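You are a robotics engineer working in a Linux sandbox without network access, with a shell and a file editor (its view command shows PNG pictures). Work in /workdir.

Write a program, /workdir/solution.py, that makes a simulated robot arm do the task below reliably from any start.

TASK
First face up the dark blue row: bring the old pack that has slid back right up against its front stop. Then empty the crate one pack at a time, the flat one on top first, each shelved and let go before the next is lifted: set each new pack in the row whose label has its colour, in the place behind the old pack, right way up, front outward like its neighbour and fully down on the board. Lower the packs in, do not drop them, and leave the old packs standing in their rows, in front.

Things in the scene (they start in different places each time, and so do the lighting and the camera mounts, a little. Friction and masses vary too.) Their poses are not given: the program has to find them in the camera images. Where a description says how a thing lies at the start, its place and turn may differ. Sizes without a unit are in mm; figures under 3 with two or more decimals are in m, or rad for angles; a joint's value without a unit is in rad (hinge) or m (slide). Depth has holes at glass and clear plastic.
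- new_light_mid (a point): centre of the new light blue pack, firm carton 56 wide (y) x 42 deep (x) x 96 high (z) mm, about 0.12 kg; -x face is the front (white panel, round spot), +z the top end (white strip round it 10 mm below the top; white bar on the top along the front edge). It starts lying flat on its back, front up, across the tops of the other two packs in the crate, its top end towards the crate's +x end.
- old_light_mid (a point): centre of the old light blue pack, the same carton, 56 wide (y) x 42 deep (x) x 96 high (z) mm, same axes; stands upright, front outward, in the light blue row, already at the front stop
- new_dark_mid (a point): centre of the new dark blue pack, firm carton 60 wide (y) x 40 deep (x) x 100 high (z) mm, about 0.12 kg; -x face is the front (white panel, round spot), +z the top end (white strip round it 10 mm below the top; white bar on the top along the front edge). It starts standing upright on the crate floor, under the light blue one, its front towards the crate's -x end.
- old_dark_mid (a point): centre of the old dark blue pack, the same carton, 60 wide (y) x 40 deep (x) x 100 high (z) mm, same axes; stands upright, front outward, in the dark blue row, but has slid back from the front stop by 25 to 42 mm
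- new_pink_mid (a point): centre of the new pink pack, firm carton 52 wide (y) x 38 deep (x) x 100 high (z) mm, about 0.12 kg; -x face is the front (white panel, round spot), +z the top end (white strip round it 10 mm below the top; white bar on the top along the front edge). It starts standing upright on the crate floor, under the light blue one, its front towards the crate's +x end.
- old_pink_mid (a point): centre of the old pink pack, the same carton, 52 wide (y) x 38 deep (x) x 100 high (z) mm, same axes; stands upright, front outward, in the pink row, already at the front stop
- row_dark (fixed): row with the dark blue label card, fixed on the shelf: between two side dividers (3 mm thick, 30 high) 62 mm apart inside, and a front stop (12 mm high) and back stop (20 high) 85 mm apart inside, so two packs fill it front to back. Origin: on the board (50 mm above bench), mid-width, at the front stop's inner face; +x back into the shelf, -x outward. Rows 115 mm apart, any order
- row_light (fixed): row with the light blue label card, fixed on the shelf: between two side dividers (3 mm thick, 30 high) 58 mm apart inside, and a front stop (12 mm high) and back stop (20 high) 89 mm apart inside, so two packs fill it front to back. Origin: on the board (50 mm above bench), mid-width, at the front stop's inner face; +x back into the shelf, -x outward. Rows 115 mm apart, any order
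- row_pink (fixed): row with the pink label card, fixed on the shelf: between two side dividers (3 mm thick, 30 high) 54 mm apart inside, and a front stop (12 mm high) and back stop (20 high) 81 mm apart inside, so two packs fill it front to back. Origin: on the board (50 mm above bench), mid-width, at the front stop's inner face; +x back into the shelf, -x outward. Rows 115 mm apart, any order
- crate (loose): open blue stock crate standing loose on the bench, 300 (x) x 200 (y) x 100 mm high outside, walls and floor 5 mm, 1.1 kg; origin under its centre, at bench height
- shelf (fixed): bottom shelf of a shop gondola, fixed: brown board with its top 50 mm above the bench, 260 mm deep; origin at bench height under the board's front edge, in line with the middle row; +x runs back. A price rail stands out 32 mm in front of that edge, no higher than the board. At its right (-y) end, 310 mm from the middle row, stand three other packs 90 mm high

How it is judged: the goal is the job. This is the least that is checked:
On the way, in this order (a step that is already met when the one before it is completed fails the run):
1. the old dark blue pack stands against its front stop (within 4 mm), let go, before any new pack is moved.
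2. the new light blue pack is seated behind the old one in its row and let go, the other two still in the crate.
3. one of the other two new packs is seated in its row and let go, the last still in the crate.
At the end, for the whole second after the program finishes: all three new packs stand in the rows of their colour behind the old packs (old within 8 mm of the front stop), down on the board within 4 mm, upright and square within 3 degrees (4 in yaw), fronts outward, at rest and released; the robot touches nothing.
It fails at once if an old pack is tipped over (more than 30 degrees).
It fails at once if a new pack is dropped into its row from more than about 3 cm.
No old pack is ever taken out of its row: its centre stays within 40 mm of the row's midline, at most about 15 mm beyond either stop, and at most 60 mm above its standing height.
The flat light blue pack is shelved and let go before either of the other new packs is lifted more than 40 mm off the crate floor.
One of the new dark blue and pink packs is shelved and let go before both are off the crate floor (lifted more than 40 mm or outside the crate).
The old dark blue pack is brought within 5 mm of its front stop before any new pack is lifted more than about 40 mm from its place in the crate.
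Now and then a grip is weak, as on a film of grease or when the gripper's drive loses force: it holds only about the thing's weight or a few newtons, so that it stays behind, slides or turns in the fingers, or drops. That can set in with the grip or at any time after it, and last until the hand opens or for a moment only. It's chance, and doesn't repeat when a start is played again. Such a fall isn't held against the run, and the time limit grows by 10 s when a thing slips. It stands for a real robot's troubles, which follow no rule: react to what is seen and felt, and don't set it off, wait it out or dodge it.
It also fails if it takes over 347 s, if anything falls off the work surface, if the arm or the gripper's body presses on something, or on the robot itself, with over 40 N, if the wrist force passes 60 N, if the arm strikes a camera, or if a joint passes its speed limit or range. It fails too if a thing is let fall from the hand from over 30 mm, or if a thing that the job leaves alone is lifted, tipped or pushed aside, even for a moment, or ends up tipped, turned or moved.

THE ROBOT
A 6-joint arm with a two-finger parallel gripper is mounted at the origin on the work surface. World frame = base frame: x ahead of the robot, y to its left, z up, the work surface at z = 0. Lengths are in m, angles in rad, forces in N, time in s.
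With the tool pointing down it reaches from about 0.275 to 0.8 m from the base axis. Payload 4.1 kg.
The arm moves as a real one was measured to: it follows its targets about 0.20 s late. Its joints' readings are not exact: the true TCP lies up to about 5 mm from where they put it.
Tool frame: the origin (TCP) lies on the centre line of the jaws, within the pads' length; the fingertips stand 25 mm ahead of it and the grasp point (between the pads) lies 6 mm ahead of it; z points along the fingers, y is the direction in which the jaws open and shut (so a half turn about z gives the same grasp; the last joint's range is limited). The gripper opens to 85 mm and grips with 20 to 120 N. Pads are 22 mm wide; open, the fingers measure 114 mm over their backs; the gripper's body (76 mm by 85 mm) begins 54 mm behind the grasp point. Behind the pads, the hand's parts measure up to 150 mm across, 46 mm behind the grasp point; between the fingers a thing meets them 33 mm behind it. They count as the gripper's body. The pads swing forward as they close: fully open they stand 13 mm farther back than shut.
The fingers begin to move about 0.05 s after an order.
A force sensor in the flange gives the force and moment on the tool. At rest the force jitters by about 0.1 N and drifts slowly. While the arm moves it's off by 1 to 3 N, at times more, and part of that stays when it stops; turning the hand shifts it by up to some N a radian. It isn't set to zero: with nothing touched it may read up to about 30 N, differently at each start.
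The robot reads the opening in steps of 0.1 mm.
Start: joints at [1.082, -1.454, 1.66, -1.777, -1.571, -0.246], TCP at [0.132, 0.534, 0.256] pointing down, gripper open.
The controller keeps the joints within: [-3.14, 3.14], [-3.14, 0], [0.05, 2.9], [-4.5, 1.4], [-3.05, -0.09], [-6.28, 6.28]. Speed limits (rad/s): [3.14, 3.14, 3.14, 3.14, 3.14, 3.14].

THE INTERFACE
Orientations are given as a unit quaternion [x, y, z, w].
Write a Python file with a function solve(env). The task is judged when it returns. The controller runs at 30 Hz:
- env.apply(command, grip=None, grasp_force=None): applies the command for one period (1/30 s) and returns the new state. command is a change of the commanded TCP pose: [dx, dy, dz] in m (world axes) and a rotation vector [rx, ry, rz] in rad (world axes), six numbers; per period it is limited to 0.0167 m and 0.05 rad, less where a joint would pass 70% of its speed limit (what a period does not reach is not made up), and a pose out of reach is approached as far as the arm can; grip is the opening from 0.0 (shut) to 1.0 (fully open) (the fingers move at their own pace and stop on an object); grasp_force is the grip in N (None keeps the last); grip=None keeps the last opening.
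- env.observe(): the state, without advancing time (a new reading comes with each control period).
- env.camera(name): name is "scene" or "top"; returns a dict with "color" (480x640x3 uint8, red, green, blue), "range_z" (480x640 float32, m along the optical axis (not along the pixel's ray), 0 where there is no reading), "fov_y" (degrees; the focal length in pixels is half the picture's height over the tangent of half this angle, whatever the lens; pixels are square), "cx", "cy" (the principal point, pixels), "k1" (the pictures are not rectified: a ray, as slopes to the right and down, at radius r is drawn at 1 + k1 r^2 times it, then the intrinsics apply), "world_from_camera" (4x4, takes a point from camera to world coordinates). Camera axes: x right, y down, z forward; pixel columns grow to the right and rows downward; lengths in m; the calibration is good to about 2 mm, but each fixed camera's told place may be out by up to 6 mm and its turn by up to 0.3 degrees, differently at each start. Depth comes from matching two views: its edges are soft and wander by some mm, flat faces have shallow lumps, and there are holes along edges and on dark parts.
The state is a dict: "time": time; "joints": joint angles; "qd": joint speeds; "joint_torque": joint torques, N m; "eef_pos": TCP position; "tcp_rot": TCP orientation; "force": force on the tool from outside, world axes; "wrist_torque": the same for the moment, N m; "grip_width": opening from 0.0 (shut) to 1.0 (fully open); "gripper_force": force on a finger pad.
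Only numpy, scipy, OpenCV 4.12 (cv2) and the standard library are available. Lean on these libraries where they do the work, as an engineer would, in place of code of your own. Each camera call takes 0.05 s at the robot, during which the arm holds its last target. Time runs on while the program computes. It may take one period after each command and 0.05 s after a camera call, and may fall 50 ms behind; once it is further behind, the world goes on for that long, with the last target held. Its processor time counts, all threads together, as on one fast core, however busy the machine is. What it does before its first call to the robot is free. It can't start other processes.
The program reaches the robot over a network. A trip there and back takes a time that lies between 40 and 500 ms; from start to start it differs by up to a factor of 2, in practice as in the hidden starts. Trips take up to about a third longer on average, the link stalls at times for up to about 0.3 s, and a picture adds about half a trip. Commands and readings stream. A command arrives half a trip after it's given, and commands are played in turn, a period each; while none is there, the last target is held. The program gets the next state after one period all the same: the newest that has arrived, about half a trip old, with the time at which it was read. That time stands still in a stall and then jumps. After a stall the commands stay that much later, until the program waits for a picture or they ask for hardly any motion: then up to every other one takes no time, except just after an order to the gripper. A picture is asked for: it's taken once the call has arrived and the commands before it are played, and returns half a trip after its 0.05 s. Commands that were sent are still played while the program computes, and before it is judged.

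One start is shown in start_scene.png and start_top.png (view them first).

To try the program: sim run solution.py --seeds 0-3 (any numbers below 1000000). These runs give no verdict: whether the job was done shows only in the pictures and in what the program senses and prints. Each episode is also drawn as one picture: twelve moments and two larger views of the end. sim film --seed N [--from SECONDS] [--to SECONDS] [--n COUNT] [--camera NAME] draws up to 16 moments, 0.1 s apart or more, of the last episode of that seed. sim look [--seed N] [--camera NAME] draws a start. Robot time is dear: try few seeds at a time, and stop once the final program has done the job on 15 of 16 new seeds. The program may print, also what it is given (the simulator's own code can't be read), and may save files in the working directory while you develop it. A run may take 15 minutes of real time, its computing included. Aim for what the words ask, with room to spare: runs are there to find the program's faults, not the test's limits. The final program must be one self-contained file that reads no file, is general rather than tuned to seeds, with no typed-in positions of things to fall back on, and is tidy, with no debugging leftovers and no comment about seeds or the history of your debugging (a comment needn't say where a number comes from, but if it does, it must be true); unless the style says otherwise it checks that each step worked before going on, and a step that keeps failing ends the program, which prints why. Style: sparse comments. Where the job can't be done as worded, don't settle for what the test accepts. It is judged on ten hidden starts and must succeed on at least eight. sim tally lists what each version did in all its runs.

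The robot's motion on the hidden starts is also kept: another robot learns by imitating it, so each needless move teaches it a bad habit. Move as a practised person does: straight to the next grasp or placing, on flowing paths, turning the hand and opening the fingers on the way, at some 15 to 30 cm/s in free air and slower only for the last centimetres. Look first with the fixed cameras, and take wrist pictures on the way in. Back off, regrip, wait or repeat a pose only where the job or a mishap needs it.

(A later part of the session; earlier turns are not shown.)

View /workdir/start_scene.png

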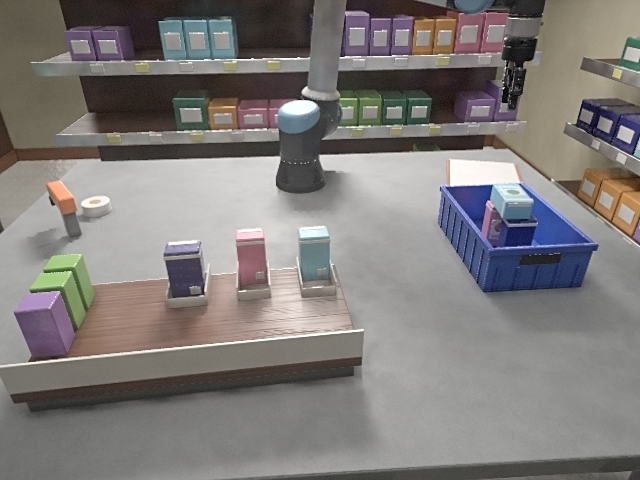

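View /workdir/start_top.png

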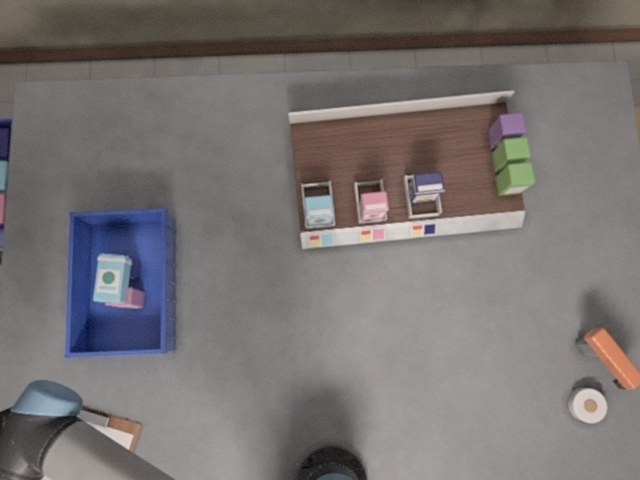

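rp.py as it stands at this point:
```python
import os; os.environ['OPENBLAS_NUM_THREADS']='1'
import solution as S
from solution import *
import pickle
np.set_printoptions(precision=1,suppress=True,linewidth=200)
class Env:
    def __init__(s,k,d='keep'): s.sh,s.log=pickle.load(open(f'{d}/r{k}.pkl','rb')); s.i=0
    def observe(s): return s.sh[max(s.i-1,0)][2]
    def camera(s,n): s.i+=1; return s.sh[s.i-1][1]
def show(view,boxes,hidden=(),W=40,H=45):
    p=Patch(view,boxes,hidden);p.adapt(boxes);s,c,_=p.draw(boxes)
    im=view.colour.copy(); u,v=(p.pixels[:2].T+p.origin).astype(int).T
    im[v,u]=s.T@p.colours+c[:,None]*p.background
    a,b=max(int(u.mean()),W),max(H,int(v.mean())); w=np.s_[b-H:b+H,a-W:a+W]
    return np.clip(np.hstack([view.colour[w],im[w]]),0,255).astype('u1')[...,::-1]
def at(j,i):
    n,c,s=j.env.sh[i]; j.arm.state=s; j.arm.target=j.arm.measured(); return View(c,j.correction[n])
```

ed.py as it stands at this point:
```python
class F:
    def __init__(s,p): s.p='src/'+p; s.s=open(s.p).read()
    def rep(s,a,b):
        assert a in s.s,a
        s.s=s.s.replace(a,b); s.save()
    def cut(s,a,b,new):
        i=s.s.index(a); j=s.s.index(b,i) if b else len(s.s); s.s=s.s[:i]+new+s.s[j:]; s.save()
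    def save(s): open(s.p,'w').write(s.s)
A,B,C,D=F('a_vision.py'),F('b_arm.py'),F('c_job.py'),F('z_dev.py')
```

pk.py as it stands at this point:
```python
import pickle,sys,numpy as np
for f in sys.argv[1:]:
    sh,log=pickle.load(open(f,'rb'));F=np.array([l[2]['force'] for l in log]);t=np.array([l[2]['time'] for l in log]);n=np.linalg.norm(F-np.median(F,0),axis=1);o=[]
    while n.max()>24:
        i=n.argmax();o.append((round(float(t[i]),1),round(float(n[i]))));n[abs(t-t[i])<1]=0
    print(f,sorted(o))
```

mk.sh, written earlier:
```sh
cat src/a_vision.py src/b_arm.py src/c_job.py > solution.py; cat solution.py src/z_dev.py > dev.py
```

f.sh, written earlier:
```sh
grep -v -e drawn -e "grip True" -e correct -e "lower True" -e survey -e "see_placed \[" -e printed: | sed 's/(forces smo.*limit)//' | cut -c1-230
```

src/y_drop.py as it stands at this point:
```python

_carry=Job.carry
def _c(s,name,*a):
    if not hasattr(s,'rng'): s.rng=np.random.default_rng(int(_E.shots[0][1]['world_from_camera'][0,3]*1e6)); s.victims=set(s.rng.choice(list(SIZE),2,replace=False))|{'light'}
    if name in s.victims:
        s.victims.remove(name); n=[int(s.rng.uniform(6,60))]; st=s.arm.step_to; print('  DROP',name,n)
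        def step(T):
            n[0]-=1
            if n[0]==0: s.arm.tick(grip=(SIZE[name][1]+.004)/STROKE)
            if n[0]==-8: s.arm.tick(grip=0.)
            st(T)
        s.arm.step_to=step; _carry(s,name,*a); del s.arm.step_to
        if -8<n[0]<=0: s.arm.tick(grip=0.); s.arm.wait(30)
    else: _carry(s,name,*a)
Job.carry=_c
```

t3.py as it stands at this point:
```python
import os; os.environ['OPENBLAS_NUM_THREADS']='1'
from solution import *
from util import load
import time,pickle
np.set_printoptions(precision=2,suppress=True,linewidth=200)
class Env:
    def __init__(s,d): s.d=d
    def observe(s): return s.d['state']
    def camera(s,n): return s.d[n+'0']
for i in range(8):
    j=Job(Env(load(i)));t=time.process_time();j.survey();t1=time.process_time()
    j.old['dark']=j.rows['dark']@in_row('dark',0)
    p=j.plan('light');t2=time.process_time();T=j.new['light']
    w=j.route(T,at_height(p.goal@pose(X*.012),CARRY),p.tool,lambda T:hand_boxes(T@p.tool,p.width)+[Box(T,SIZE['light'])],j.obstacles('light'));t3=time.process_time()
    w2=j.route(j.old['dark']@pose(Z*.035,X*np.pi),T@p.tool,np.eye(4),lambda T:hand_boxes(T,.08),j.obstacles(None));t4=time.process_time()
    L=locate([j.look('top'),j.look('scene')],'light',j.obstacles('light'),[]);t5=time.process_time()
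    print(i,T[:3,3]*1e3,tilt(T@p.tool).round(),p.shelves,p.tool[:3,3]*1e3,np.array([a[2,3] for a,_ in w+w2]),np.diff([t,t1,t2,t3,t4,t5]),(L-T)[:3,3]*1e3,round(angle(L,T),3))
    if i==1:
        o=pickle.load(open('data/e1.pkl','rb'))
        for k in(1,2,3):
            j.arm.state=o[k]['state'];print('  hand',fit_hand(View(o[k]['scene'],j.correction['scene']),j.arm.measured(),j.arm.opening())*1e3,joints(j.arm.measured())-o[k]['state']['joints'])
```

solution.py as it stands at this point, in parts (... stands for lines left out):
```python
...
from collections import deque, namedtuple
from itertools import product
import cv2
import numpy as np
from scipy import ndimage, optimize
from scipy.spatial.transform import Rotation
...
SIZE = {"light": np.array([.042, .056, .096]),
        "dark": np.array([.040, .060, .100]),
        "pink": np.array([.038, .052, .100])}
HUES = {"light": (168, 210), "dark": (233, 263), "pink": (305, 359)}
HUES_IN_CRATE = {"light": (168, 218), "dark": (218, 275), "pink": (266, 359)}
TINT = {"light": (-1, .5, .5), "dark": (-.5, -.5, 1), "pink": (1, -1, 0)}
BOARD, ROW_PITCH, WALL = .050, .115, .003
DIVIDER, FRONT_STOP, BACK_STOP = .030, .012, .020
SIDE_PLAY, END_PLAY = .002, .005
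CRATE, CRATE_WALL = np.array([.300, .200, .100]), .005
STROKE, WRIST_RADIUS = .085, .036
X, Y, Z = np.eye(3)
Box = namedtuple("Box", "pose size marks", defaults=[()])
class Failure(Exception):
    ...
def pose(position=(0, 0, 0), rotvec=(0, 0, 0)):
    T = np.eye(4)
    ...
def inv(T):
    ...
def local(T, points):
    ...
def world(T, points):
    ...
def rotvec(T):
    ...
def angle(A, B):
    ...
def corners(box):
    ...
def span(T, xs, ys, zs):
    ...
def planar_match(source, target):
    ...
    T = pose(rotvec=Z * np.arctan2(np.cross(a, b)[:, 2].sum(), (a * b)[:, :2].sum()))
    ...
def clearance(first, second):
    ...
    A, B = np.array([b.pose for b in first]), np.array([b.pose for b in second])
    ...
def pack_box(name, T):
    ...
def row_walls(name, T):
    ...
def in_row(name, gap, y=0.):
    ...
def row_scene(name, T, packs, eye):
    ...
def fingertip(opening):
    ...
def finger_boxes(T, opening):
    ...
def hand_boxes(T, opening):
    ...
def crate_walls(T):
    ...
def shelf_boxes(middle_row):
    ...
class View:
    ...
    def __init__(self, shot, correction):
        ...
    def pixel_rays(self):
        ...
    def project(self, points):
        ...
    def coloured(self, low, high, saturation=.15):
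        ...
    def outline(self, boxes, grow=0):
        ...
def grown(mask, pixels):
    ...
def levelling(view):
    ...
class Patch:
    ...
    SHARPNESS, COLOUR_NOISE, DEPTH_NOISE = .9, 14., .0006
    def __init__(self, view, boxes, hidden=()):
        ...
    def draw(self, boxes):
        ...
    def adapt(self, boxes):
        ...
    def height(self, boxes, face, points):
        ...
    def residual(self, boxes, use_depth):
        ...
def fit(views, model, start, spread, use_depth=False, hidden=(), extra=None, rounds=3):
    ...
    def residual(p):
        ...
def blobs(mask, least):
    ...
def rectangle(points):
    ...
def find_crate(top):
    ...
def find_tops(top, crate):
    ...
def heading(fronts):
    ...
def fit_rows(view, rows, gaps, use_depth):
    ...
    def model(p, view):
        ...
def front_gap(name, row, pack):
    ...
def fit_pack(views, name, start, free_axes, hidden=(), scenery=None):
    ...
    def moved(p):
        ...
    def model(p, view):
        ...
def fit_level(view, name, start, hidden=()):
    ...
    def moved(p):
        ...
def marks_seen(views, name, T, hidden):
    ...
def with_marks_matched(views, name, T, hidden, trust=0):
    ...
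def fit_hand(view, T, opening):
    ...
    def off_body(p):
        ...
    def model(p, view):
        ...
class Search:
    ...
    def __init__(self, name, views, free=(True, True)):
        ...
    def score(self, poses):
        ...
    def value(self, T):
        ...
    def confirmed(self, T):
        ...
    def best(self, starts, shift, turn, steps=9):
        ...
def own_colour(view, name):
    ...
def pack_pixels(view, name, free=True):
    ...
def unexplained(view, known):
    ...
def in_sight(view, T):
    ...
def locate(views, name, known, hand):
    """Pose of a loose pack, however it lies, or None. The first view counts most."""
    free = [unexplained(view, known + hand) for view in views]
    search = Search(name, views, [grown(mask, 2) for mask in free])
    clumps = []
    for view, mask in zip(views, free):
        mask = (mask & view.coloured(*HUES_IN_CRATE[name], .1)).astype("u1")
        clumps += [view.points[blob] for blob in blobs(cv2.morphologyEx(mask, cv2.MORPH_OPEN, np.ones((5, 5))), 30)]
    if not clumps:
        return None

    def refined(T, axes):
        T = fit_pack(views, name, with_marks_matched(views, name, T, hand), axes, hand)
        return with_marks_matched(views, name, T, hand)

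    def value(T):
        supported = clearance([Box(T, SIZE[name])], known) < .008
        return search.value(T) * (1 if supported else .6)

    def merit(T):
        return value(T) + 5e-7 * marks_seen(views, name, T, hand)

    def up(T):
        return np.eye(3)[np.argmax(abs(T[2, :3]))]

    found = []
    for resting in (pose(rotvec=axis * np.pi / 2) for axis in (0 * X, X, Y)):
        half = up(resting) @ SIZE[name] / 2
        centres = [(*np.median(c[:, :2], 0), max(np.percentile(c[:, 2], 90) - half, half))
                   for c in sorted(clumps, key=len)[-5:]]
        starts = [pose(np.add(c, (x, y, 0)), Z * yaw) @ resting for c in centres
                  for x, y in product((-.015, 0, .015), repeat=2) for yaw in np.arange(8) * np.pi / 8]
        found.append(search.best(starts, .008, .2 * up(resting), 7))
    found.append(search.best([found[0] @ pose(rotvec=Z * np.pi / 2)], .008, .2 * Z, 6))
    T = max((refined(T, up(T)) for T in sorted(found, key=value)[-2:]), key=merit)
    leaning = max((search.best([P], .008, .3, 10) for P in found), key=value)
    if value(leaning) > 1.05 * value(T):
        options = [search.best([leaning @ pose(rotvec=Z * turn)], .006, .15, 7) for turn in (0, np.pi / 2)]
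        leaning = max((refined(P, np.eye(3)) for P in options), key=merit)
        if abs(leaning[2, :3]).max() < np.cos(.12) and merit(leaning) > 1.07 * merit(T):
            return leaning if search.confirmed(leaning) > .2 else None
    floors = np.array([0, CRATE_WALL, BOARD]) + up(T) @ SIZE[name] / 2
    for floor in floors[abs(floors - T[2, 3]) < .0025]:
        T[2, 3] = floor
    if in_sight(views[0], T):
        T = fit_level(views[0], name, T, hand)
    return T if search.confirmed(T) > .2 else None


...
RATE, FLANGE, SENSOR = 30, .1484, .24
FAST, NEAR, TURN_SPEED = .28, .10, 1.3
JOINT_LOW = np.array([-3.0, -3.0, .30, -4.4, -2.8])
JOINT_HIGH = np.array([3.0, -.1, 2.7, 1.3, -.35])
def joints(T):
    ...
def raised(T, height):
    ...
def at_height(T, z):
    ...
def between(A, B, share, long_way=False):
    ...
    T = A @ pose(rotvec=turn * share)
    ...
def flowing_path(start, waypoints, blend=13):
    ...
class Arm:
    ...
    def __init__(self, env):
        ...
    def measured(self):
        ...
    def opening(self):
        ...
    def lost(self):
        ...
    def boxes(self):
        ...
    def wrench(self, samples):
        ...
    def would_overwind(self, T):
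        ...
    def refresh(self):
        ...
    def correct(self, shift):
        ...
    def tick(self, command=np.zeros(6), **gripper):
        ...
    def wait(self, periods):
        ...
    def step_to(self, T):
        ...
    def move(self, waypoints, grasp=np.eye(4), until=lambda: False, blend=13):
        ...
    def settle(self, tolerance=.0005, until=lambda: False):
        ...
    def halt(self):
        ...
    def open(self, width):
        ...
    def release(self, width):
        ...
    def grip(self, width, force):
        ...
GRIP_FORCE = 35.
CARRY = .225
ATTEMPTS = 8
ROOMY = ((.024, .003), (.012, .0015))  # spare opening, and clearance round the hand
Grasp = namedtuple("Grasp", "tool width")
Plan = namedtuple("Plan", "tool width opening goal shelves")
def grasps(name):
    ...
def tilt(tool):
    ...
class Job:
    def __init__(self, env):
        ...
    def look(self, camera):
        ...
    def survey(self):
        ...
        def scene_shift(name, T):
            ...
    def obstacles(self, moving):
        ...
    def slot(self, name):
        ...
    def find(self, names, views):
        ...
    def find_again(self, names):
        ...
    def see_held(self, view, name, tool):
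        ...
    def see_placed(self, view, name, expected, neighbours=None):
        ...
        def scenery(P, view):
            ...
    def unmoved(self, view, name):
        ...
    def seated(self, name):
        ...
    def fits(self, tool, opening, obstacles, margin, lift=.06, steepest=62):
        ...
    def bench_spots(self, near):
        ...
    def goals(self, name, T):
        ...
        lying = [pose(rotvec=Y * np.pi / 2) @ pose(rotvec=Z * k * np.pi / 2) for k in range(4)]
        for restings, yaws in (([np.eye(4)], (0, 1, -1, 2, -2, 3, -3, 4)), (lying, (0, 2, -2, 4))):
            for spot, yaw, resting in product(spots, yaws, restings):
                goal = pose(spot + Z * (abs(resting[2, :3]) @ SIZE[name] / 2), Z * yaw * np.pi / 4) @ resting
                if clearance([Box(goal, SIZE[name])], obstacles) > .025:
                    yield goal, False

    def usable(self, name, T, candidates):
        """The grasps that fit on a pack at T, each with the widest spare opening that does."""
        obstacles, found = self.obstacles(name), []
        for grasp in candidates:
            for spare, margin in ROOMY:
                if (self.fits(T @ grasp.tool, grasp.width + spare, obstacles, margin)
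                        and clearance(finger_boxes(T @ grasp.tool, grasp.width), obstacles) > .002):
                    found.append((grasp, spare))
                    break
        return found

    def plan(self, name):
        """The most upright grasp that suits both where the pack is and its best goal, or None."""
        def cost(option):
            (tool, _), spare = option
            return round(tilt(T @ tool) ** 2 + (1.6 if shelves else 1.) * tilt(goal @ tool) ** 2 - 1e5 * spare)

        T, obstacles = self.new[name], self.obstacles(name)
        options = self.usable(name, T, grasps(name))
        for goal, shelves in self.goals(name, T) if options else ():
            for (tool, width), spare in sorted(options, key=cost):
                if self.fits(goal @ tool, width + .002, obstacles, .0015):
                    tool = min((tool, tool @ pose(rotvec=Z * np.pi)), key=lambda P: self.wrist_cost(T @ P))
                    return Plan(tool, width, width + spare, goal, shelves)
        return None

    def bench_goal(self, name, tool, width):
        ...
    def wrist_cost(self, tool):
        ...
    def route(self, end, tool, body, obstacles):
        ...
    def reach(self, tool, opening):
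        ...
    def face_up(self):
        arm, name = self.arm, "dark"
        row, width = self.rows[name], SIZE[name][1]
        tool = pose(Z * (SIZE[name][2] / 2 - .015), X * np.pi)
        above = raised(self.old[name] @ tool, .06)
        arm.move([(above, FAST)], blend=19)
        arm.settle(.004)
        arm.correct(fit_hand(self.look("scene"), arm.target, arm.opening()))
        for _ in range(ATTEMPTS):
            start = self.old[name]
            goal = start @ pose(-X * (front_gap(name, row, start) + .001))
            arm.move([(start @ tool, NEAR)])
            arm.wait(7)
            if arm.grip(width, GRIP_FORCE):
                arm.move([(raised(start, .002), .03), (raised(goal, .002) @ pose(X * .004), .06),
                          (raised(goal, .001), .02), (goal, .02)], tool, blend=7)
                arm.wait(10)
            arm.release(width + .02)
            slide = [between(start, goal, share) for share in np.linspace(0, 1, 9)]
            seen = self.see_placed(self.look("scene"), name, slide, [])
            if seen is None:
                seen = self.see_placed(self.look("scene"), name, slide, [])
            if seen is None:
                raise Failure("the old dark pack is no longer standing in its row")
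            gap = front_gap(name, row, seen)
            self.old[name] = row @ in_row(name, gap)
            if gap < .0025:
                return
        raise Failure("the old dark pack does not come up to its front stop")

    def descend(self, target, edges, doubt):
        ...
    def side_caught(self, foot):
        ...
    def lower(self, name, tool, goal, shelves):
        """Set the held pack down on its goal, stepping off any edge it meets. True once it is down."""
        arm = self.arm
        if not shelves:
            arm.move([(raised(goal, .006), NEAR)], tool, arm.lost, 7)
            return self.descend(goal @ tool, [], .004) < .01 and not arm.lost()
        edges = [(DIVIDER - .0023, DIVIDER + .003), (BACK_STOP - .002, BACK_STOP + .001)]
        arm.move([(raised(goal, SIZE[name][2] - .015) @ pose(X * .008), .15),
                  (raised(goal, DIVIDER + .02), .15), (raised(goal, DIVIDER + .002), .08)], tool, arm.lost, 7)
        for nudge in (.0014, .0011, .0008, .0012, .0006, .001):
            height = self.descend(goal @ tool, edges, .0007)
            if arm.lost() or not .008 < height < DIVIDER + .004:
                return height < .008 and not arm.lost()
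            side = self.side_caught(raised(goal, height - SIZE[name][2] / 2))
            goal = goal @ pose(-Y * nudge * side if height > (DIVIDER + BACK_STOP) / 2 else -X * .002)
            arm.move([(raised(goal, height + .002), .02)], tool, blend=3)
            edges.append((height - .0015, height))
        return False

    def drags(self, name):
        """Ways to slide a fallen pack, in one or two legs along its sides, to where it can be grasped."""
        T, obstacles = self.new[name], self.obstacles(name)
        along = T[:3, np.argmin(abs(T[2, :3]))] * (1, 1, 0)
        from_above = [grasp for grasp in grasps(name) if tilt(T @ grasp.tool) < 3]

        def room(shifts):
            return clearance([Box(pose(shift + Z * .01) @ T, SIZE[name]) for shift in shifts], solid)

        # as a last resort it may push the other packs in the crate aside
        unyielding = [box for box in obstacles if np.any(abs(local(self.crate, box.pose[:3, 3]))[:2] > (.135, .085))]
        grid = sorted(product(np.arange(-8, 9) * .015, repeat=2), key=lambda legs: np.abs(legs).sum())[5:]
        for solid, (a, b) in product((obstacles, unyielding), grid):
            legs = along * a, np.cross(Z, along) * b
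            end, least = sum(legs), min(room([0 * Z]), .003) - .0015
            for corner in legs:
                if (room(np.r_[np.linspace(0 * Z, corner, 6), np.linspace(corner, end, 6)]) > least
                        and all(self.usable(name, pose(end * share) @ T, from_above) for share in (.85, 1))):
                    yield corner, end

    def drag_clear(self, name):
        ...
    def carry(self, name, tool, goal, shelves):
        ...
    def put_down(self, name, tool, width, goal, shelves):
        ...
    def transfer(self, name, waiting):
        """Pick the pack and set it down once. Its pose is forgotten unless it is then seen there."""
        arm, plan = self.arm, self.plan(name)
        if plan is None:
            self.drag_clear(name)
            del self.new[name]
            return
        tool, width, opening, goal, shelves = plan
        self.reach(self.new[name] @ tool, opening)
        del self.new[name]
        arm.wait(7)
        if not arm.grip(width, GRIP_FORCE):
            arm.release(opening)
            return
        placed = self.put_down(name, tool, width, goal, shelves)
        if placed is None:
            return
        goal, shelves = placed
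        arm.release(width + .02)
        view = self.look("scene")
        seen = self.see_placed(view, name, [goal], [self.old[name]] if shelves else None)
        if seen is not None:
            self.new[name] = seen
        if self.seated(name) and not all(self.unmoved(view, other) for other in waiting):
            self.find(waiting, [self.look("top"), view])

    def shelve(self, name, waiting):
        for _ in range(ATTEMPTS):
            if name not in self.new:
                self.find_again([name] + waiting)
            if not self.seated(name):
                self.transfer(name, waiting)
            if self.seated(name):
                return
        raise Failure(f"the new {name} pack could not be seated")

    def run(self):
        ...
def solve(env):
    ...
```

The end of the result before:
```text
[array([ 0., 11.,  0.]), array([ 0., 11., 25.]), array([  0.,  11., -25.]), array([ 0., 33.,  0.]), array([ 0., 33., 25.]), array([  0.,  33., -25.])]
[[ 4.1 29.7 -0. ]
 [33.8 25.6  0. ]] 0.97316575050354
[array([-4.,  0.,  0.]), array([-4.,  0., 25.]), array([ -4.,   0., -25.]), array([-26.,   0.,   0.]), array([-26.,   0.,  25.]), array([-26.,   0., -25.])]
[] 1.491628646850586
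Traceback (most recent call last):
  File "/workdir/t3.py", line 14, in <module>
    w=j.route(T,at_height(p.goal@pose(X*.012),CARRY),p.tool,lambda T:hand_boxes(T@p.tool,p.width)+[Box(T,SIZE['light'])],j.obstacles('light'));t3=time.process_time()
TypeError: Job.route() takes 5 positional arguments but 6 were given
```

```bash
cd /workdir; python3 - <<'E'
from rp import *
e=Env(319978,'data');j=Job(e);j.survey();j.old['dark']=j.rows['dark']@in_row('dark',0)
j.find(list(SIZE),[at(j,-2),at(j,-1)]);T=j.new['light'];ob=j.obstacles('light')
al=T[:3,np.argmin(abs(T[2,:3]))];print(al,T[:3,3],j.crate[:3,3]*1e3)
T2=T@pose(Y*.06);print(local(j.crate,T2[:3,3])*1e3)
for g in grasps('light'):
    if tilt(T@g.tool)<3: print(g.tool[:3,3]*1e3,joints(T2@g.tool) is not None,[(i,k,round(clearance([h],[o])*1e3)) for i,h in enumerate(hand_boxes(T2@g.tool,.068)) for k,o in enumerate(ob) if clearance([h],[o])<.002])
print([local(j.crate,o.pose[:3,3])*1e3 for o in ob[-2:]])
E
```

```text
[-0.3  1.   0. ] [0.5 0.3 0. ] [449.9 326.7   0. ]
[56.6 10.3 26. ]
[-4.  0.  0.] True [(6, 24, -14), (7, 24, -14), (8, 24, -27)]
[-4.  0. 25.] True [(7, 6, 1), (8, 24, -8)]
[ -4.   0. -25.] True [(6, 24, -39), (7, 24, -35), (8, 24, -27), (8, 25, 0)]
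[-26.   0.   0.] True [(6, 24, -14), (7, 24, -13), (8, 24, -5)]
[-26.   0.  25.] True [(7, 6, 1), (8, 24, -5)]
[-26.   0. -25.] True [(6, 24, -26), (7, 24, -13), (8, 24, -5), (8, 25, 0)]
[array([27.5,  4.3, 55. ]), array([-35. ,   5.9,  55. ])]
```

```bash
cd /workdir; python3 - <<'E'
from ed import *
C.rep("def usable(self, name, T, candidates):","def usable(self, T, candidates, obstacles):")
C.rep("        obstacles, found = self.obstacles(name), []\n","        found = []\n")
C.rep("self.usable(name, T, grasps(name))","self.usable(T, grasps(name), obstacles)")
C.rep("self.usable(name, pose(end * share) @ T, from_above)","self.usable(pose(end * share) @ T, from_above, in_way)")
C.rep("for solid, (a, b) in product((obstacles, unyielding), grid):","for (solid, in_way), (a, b) in product(choices, grid):")
C.rep("        grid = sorted(","        choices = (obstacles, obstacles), (unyielding, obstacles), (unyielding, unyielding)\n        grid = sorted(")
E
sh mk.sh; rm data/r*; sed -i "s/set(s.rng.choice(list(SIZE),2,replace=False))|/set(s.rng.choice(list(SIZE),2,replace=False)[:0])|/" drop.py; sim run drop.py --seeds 16 | sh f.sh; sed -i 's/uniform(6,60)/uniform(10,32)/' drop.py;  sim run drop.py --seeds 17,19,20 | sh f.sh; python3 pk.py data/r*
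```

```text
seed 16: ran (85.15 s, 3.48 s of it while the program computed)
  peaks : {'wrist_N': 27.05, 'joint_speed': 0.57}
    11.3 plan light tilt 50 shelves True spare 0.024
      DROP light [43]
    17.1 carry LOST
    21.9 find [('light', '[  12.2 -164.5   21. ]mm [ 70.3 -68.6  70.3]deg'), ('dark', '[33.   6.9 55. ]mm [0.  0.  3.2]deg'), ('pink', '[-32.2 -10.8  55. ]mm [  0.    0.  179.1]deg')]
    22.0 plan light tilt 30 shelves False spare 0.024
    30.1 see_held [ 2.2 -0.2 -1.2]mm [-0.2  3.4  1.4]deg
    33.9 plan light tilt 0 shelves True spare 0.024
    40.7 see_held [-1.7  0.4  1.8]mm [-1.5  0.1 -0.2]deg
    48.4 plan dark tilt 0 shelves True spare 0.024
    56.3 see_held [-1.6 -0.5 -0.4]mm [-0.6  0.2 -0. ]deg
    63.3 plan pink tilt 0 shelves True spare 0.024
    71.8 see_held [ 1.2  0.8 -0.4]mm [-0.1 -0.1 -0.4]deg
    74.4 descend EDGE 29.3
    Done: the dark blue row is faced up and the three new packs are shelved.
    rec 292876
1 run
seed 17: ran (110.18 s, 7.98 s of it while the program computed)
  peaks : {'wrist_N': 17.97, 'joint_speed': 0.54}
    11.2 plan light tilt 55 shelves True spare 0.024
      DROP light [23]
    17.0 carry LOST
    21.3 find [('light', '[ 73.3 -62.1  26. ]mm [-0.2 90.   0.2]deg'), ('dark', '[-35.1   6.   55. ]mm [ 0.   0.  -1.2]deg'), ('pink', '[27.5  4.3 55. ]mm [  -0.    -0.  -179.3]deg')]
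    21.3 plan None
    36.2 drag_clear Fmax[ 5.2  4.9 17.1] end[-0.7 -4.   4.1]
    40.9 find [('light', '[87.4 -1.2 26. ]mm [ 2.1 90.  -2.1]deg'), ('dark', '[-35.2   6.1  55. ]mm [ 0.   0.  -1.2]deg'), ('pink', '[13.1 38.5 55. ]mm [  -0.    -0.  -134.2]deg')]
    40.9 plan light tilt 0 shelves False spare 0.024
    47.9 see_held [-2.   8.   0.5]mm [10.5  0.7  1. ]deg
    49.5 see_held [-0.2 -6.4  0.1]mm [-8.6  0.2 -0. ]deg
    53.0 plan light tilt 30 shelves False spare 0.024
    60.2 see_held [-0.9 -1.   1.9]mm [-1.2  0.7  0.2]deg
    64.6 plan light tilt 0 shelves True spare 0.024
    70.9 see_held [-0.4 -0.7 -0.3]mm [0.7 0.4 0.3]deg
    77.4 plan dark tilt 0 shelves True spare 0.024
    85.3 see_held [-1.7  0.2 -0.8]mm [-1.   0.2 -0.3]deg
    91.8 plan pink tilt 0 shelves True spare 0.024
    100.2 see_held [-0.  -0.5  0.2]mm [-0.6 -0.1  0.3]deg
    Done: the dark blue row is faced up and the three new packs are shelved.
    rec 319978
seed 19: ran (135.08 s, 7.47 s of it while the program computed)
  peaks : {'wrist_N': 29.53, 'joint_speed': 0.56}
    11.5 plan light tilt 55 shelves True spare 0.024
      DROP light [19]
    16.5 carry LOST
    20.6 find [('light', '[ 33.  -48.3  33. ]mm [-69.2  69.5 -69.5]deg'), ('dark', None), ('pink', '[ 3.1  3.2 85.5]mm [-2.8 90.   2.8]deg')]
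    20.7 plan None
    39.0 drag_clear Fmax[ 6.7  3.1 18.2] end[-2.4 -3.1  7.3]
    43.7 find [('light', '[ 92.5 -18.3  33. ]mm [69.  69.7 69.7]deg'), ('dark', '[30.7 30.9 55. ]mm [ 0.  0. 12.]deg'), ('pink', '[-28.2   1.3  55. ]mm [  -0.    -0.  -176.8]deg')]
    43.8 plan light tilt 0 shelves False spare 0.024
    48.1 carry LOST
    52.8 find [('light', '[ 92.2 -18.4  33. ]mm [68.2 71.  71. ]deg'), ('dark', '[30.7 30.9 55. ]mm [ 0.   0.  11.8]deg'), ('pink', '[-28.1   1.3  55. ]mm [  -0.    -0.  -176.8]deg')]
    52.9 plan light tilt 0 shelves False spare 0.024
    59.7 see_held [-0.6  0.8  1.3]mm [ 0.3 -0.7  0.1]deg
    64.6 plan light tilt 45 shelves False spare 0.024
    71.7 see_held [0.7 2.3 3.1]mm [ 0.2 -2.5  0.3]deg
    76.6 plan light tilt 0 shelves True spare 0.024
    83.8 see_held [1.1 1.2 1. ]mm [-0.2  0.1 -0. ]deg
    86.6 descend EDGE 30.1
    95.2 plan dark tilt 0 shelves True spare 0.024
    103.1 see_held [-0.3 -0.9 -0.8]mm [-0.6  0.3  0.1]deg
    111.4 plan pink tilt 0 shelves True spare 0.024
    119.8 see_held [ 0.4 -0.3 -0.1]mm [ 0.8 -0.3 -0.2]deg
    122.7 descend EDGE 29.1
    Done: the dark blue row is faced up and the three new packs are shelved.
    rec 315539
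seed 20: ran (102.13 s, 4.61 s of it while the program computed)
  peaks : {'wrist_N': 18.45, 'joint_speed': 0.6}
    12.1 plan light tilt 55 shelves True spare 0.024
      DROP light [26]
    17.7 carry LOST
    22.2 find [('light', '[  92.7 -153.3   21. ]mm [-24.1  87.6  24.1]deg'), ('dark', '[28.3  0.8 55. ]mm [0.  0.  3.1]deg'), ('pink', '[-33.1   1.7  55. ]mm [  -0.    -0.  -179.3]deg')]
    22.3 plan light tilt 30 shelves False spare 0.012
    29.8 see_held [-0.1  0.4  0.4]mm [ 0.7 -0.1  0.1]deg
    34.9 plan light tilt 30 shelves False spare 0.024
    42.8 see_held [-2.5 -0.2 -2.8]mm [-0.9  2.9  2. ]deg
    48.1 plan light tilt 0 shelves True spare 0.024
    55.5 see_held [-0.3 -0.4 -0.7]mm [-1.7 -0.2  0.8]deg
    63.0 see_placed None
    64.9 find [('dark', '[28.3  0.7 55. ]mm [0.  0.  2.7]deg'), ('pink', '[-33.1   1.9  55. ]mm [  -0.    -0.  -178.5]deg')]
    65.0 plan dark tilt 0 shelves True spare 0.024
    73.4 see_held [-2.9  0.2 -1.2]mm [-0.2 -0.1 -0.2]deg
    81.2 plan pink tilt 0 shelves True spare 0.024
    90.0 see_held [ 1.  -0.3 -0.5]mm [-0.7 -0.  -0.2]deg
    Done: the dark blue row is faced up and the three new packs are shelved.
    rec 314340
3 run
data/r292876.pkl [(36.8, 28), (66.9, 28), (74.7, 30)]
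data/r314340.pkl [(85.2, 28)]
data/r315539.pkl [(87.2, 30), (123.3, 27)]
data/r319978.pkl [(56.0, 32)]
```

```bash
cd /workdir; mkdir -p k6; mv data/r* k6/; python3 - <<'E'
from ed import *
A.cut("        supported = clearance","\n    def merit",'''        lowest = corners(Box(T, SIZE[name]))[:, 2].min()
        beneath = [box for box, top in zip(known, tops) if top < max(lowest, 0) + .025]
        return search.value(T) * (1 if clearance([Box(T, SIZE[name])], beneath) < .008 else .5)
''')
A.rep("    if not clumps:\n        return None\n","    if not clumps:\n        return None\n    tops = [corners(box)[:, 2].max() for box in known]\n")
C.rep('''            if gap < .0025:
                return
''','''            if gap < .0025:
                return
            print(f"The old dark pack is still {gap * 1000:.0f} mm from its stop; moving it again.")
''')
C.rep("            side = self.side_caught(",'''            print(f"The new {name} pack touched an edge of its row; stepping off it.")
            side = self.side_caught(''')
C.rep("                self.find_again([name]",'''                print(f"Lost track of the new {name} pack; looking for it.")
                self.find_again([name]''')
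C.rep("        goal, shelves = placed\n",'''        goal, shelves = placed
        if not shelves:
            print(f"Set the new {name} pack on the bench for a better grasp.")
''')
E
sh mk.sh; python3 t9.py keep/*.pkl k4/*.pkl k6/r315539.pkl | cut -d'|' -f1,3- | cut -c1-130; sed -i '/w=j.route/d;/w2=j.route/d;s/np.array(\[a\[2,3\] for a,_ in w+w2\]),np.diff(\[t,t1,t2,t3,t4,t5\]),//' t3.py; python3 t3.py | grep -v hand
cp dev.py drop.py; cat >> drop.py <<'E'
_lw=Job.lower
def _l(s,name,t,g,sh):
    if not hasattr(s,'v'): k=int(_E.shots[0][1]['world_from_camera'][0,3]*1e6); s.v=list(SIZE)[k%3]; s.n=1+k%19
    if name==s.v and sh:
        s.v=None; st=s.arm.step_to; print('  DROP',name,s.n)
        def step(T):
            s.n-=1
            if s.n==0: s.arm.tick(grip=(SIZE[name][1]+.004)/STROKE)
            if s.n==-4: s.arm.tick(grip=0.)
            st(T)
        s.arm.step_to=step
    return _lw(s,name,t,g,sh)
Job.lower=_l
E
sim run drop.py --seeds 21-24 | sh f.sh
```

```text
keep/r283022.pkl 5 1.1s | dark [-33  -6  55] [ 0  0 -1] 0.47 | pink [28 -5 55] [   0    0 -177] 0.47
keep/r291919.pkl 5 1.1s | dark [-32  -2  55] [0 0 1] 0.53 | pink [28 -2 55] [  0   0 178] 0.37
keep/r293395.pkl 5 1.2s | dark [-31   6  55] [0 0 0] 0.57 | pink [26  5 55] [   0    0 -177] 0.58
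keep/r306425.pkl 5 1.2s | dark [-26  -7  55] [ 0  0 -2] 0.62 | pink [34  8 55] [   0    0 -178] 0.56
k4/r278762.pkl 6 1.2s | dark [-28  -7  55] [ 0  0 -4] 0.48 | pink [35 -8 55] [   0    0 -176] 0.54
k4/r278762.pkl 9 1.2s | dark [ 341 -435  100] [0 0 8] 0.63 | pink [35 -7 55] [   0    0 -176] 0.52
k4/r291919.pkl 6 1.1s | dark [-32  -2  55] [0 0 1] 0.53 | pink [28 -2 55] [  0   0 177] 0.40
k4/r291919.pkl 9 1.1s | dark [ 188 -343  100] [ 0  0 -4] 0.65 | pink [28 -2 55] [  0   0 177] 0.40
k4/r292332.pkl 6 1.0s | dark [34 -7 55] [ 0  0 -5] 0.57 | pink [-31  -4  55] [  0   0 179] 0.38
k4/r292332.pkl 9 1.1s | dark [ 242 -449  100] [0 0 2] 0.61 | pink [-31  -4  55] [  0   0 179] 0.48
k4/r313919.pkl 6 1.2s | dark [-33 -11  55] [ 0  0 -1] 0.58 | pink [31  5 55] [   0    0 -175] 0.58
k4/r313919.pkl 9 1.1s | dark [ 347 -318  100] [ 0  0 14] 0.68 | pink [31  5 55] [   0    0 -176] 0.61
k4/r318772.pkl 6 1.2s | dark [29  2 55] [ 0  0 -2] 0.62 | pink [-36  -8  55] [   0    0 -177] 0.41
k4/r318772.pkl 9 1.0s | dark [ 183 -392  100] [ 0  0 -7] 0.68 | pink [-36  -8  55] [   0    0 -177] 0.43
k4/r319086.pkl 6 1.1s | dark [29 10 55] [0 0 2] 0.57 | pink [-30  -3  55] [  0   0 179] 0.46
k4/r319086.pkl 9 1.1s | dark [ 201 -430  100] [0 0 0] 0.55 | pink [-30  -3  55] [  0   0 179] 0.50
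k6/r315539.pkl 4 0.8s | dark None | pink [ 3  3 85] [-3 90  3] 0.25
k6/r315539.pkl 6 1.0s | dark [30 30 55] [ 0  0 12] 0.60 | pink [-28   1  55] [   0    0 -177] 0.52
k6/r315539.pkl 8 1.1s | dark [30 30 55] [ 0  0 12] 0.63 | pink [-28   1  55] [   0    0 -177] 0.51
0 [350.36 287.18 125.68] 55.0 True [ 0.    0.   41.95] [0.09 0.01 0.03] 0.001
1 [543.2  366.12 125.61] 40.0 False [-1.33  0.   45.  ] [-0.18  1.11 -0.07] 0.0
2 [505.86 263.52 126.21] 55.0 True [ 0.    0.   41.95] [ 0.59 -0.32  0.13] 0.003
3 [412.05 391.   126.29] 55.0 True [ 0.    0.   41.95] [ 0.24  0.1  -0.1 ] 0.001
4 [396.68 264.25 125.9 ] 55.0 True [ 0.    0.   41.95] [ 0.25 -0.4  -0.11] 0.007
5 [352.61 342.02 125.16] 55.0 True [ 0.    0.   41.95] [-0.09 -0.18  2.13] 0.004
6 [336.81 369.89 126.06] 55.0 True [ 0.    0.   41.95] [ 0.06  0.02 -0.05] 0.002
7 [410.21 213.51 126.35] 55.0 True [ 0.    0.   41.95] [ 0.03  0.45 -0.48] 0.005
seed 21: ran (97.67 s, 3.63 s of it while the program computed)
  peaks : {'wrist_N': 21.67, 'joint_speed': 0.5}
    12.1 plan light tilt 55 shelves True spare 0.024
    20.4 see_held [-2.5  0.5 -1.1]mm [-1.1  0.3  0.4]deg
    29.7 find [('dark', '[32.   0.9 55. ]mm [ 0.   0.  -3.2]deg'), ('pink', '[-30.3  -1.2  55. ]mm [  0.    0.  175.5]deg')]
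    29.8 plan dark tilt 0 shelves True spare 0.024
    38.3 see_held [-3.  -0.1 -1.7]mm [-0.3  0.3 -0.2]deg
    45.9 plan pink tilt 0 shelves True spare 0.024
    55.2 see_held [ 0.1  0.2 -0.9]mm [-0.3  0.1 -0. ]deg
      DROP pink 2
    56.6 descend EDGE 116.7
    56.6 lower False [ 5.3  0.  73.6]mm [-0.  0. -0.]deg Fmax[1.1 0.9 3. ] end[0.4 0.  1.4]
    56.6 carry LOST
    Lost track of the new pink pack; looking for it.
    60.8 find [('pink', '[431.5 -63.1  19. ]mm [ 66.1  71.3 -66.1]deg')]
    60.8 plan pink tilt 45 shelves False spare 0.024
    70.0 see_held [-2.6  1.  -1.3]mm [1.4 0.  0.2]deg
    Set the new pink pack on the bench for a better grasp.
    75.2 plan pink tilt 0 shelves True spare 0.024
    81.9 see_held [-1.1  0.4  0.4]mm [-0.1  0.1 -0.3]deg
    84.2 descend EDGE 29.8
    The new pink pack touched an edge of its row; stepping off it.
    86.4 descend EDGE 29.6
    The new pink pack touched an edge of its row; stepping off it.
    Done: the dark blue row is faced up and the three new packs are shelved.
    rec 313805
seed 22: ran (98.76 s, 4.4 s of it while the program computed)
  peaks : {'wrist_N': 16.31, 'joint_speed': 0.58}
    11.5 plan light tilt 55 shelves True spare 0.024
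    18.5 see_held [-2.   1.   0.3]mm [-0.2  0.3  0.2]deg
    26.4 find [('dark', '[32.9  3.4 55. ]mm [ 0.   0.  -3.4]deg'), ('pink', '[-27.4   5.7  55. ]mm [ -0.   -0.  175.7]deg')]
    26.6 plan dark tilt 0 shelves True spare 0.024
    33.8 see_held [-2.9 -0.7 -0.3]mm [-0.1  0.  -0.5]deg
      DROP dark 6
    35.1 descend EDGE 100.0
    35.1 lower False [ 4.5 -0.1 70.1]mm [-0.  0. -0.]deg Fmax[1.2 2.4 2.5] end[-0.4  1.   1.9]
    35.1 carry LOST
    Lost track of the new dark pack; looking for it.
    39.6 find [('dark', '[ 180.4 -366.8  106.4]mm [ -2.8 -63.8  -5.3]deg'), ('pink', '[-27.4   5.7  55. ]mm [  0.    0.  175.9]deg')]
    39.7 plan dark tilt 26 shelves False spare 0.024
    48.3 see_held [ 0.7  4.5 -1.8]mm [ 1.1  2.6 -1.1]deg
    Set the new dark pack on the bench for a better grasp.
    53.6 plan dark tilt 40 shelves False spare 0.024
    61.6 see_held [-0.5 -3.3  0.7]mm [-4.   0.1  0. ]deg
    Set the new dark pack on the bench for a better grasp.
    66.0 plan dark tilt 0 shelves True spare 0.024
    73.0 see_held [ 2.3 -0.8 -0.4]mm [-0.  -0.1 -0.2]deg
    79.9 plan pink tilt 0 shelves True spare 0.024
    88.5 see_held [ 1.1 -0.3  0.8]mm [-1.6 -0.   0.1]deg
    Done: the dark blue row is faced up and the three new packs are shelved.
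    rec 286468
seed 23: stopped at 52.38 s: the force at the wrist passed 60 N (52.38 s, 2.38 s of it while the program computed)
  peaks : {'wrist_N': 60.05, 'joint_speed': 0.56}
    11.0 plan light tilt 55 shelves True spare 0.024
    18.9 see_held [ 0.3 -0.7  1.8]mm [-0.6 -0.  -0.1]deg
    26.7 find [('dark', '[32.   3.5 55. ]mm [ 0.   0.  -3.2]deg'), ('pink', '[-30.6  -2.5  55. ]mm [  -0.   -0. -178.]deg')]
    26.9 plan dark tilt 0 shelves True spare 0.024
    35.1 see_held [-2.3 -0.5 -0.5]mm [-0.8 -0.1  0. ]deg
    41.7 plan pink tilt 0 shelves True spare 0.024
    50.9 see_held [ 1.9 -0.4  0.5]mm [-0.4  0.1 -0.3]deg
      DROP pink 10
    52.1 descend EDGE 84.7
    52.1 lower False [ 2.7 -0.1 59.6]mm [-0.  0. -0.]deg Fmax[0.9 1.1 2.3] end[-0.1 -1.1  1.2]
    52.1 carry LOST
    Lost track of the new pink pack; looking for it.
    rec 304712
seed 24: ran (98.41 s, 4.89 s of it while the program computed)
  peaks : {'wrist_N': 18.61, 'joint_speed': 0.56}
    10.7 plan light tilt 55 shelves True spare 0.024
    18.8 see_held [-2.1 -1.7  1.4]mm [-0.9  0.4 -0.3]deg
      DROP light 1
    19.8 descend EDGE 123.9
    19.8 lower False [ 8.7 -0.9 98.2]mm [-0.4  0.1 -0.1]deg Fmax[1.5 1.4 2.8] end[0.2 0.3 2.2]
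    19.8 carry LOST
    Lost track of the new light pack; looking for it.
    24.3 find [('light', '[ 259.6 -518.1  106.5]mm [-113.2   -8.6    5.8]deg'), ('dark', '[-27.5  -0.6  55. ]mm [ 0.   0.  -2.8]deg'), ('pink', '[31.2 -2.9 55. ]mm [  0.    0.  177.6]deg')]
    24.4 plan light tilt 23 shelves False spare 0.024
    31.3 see_held [0.5 1.3 0.7]mm [ 0.1  1.2 -0.1]deg
    Set the new light pack on the bench for a better grasp.
    36.7 plan light tilt 50 shelves False spare 0.012
    43.7 see_held [-0.  -4.8  0.6]mm [-0.4  0.1 -0.3]deg
    Set the new light pack on the bench for a better grasp.
    48.4 plan light tilt 0 shelves True spare 0.024
    54.9 see_held [ 0.1 -1.6  1.3]mm [ 0.7 -0.3 -0.2]deg
    61.6 see_placed None
    63.1 find [('dark', '[-27.5  -0.7  55. ]mm [ 0.   0.  -2.8]deg'), ('pink', '[31.3 -2.8 55. ]mm [  0.    0.  177.2]deg')]
    63.3 plan dark tilt 0 shelves True spare 0.024
    71.8 see_held [-0.7 -0.6 -0.2]mm [-0.6  0.4 -0.4]deg
    79.4 plan pink tilt 0 shelves True spare 0.024
    88.2 see_held [-1.5 -2.2  0.1]mm [ 0.6 -0.3 -0.4]deg
    Done: the dark blue row is faced up and the three new packs are shelved.
    rec 303981
4 run
```

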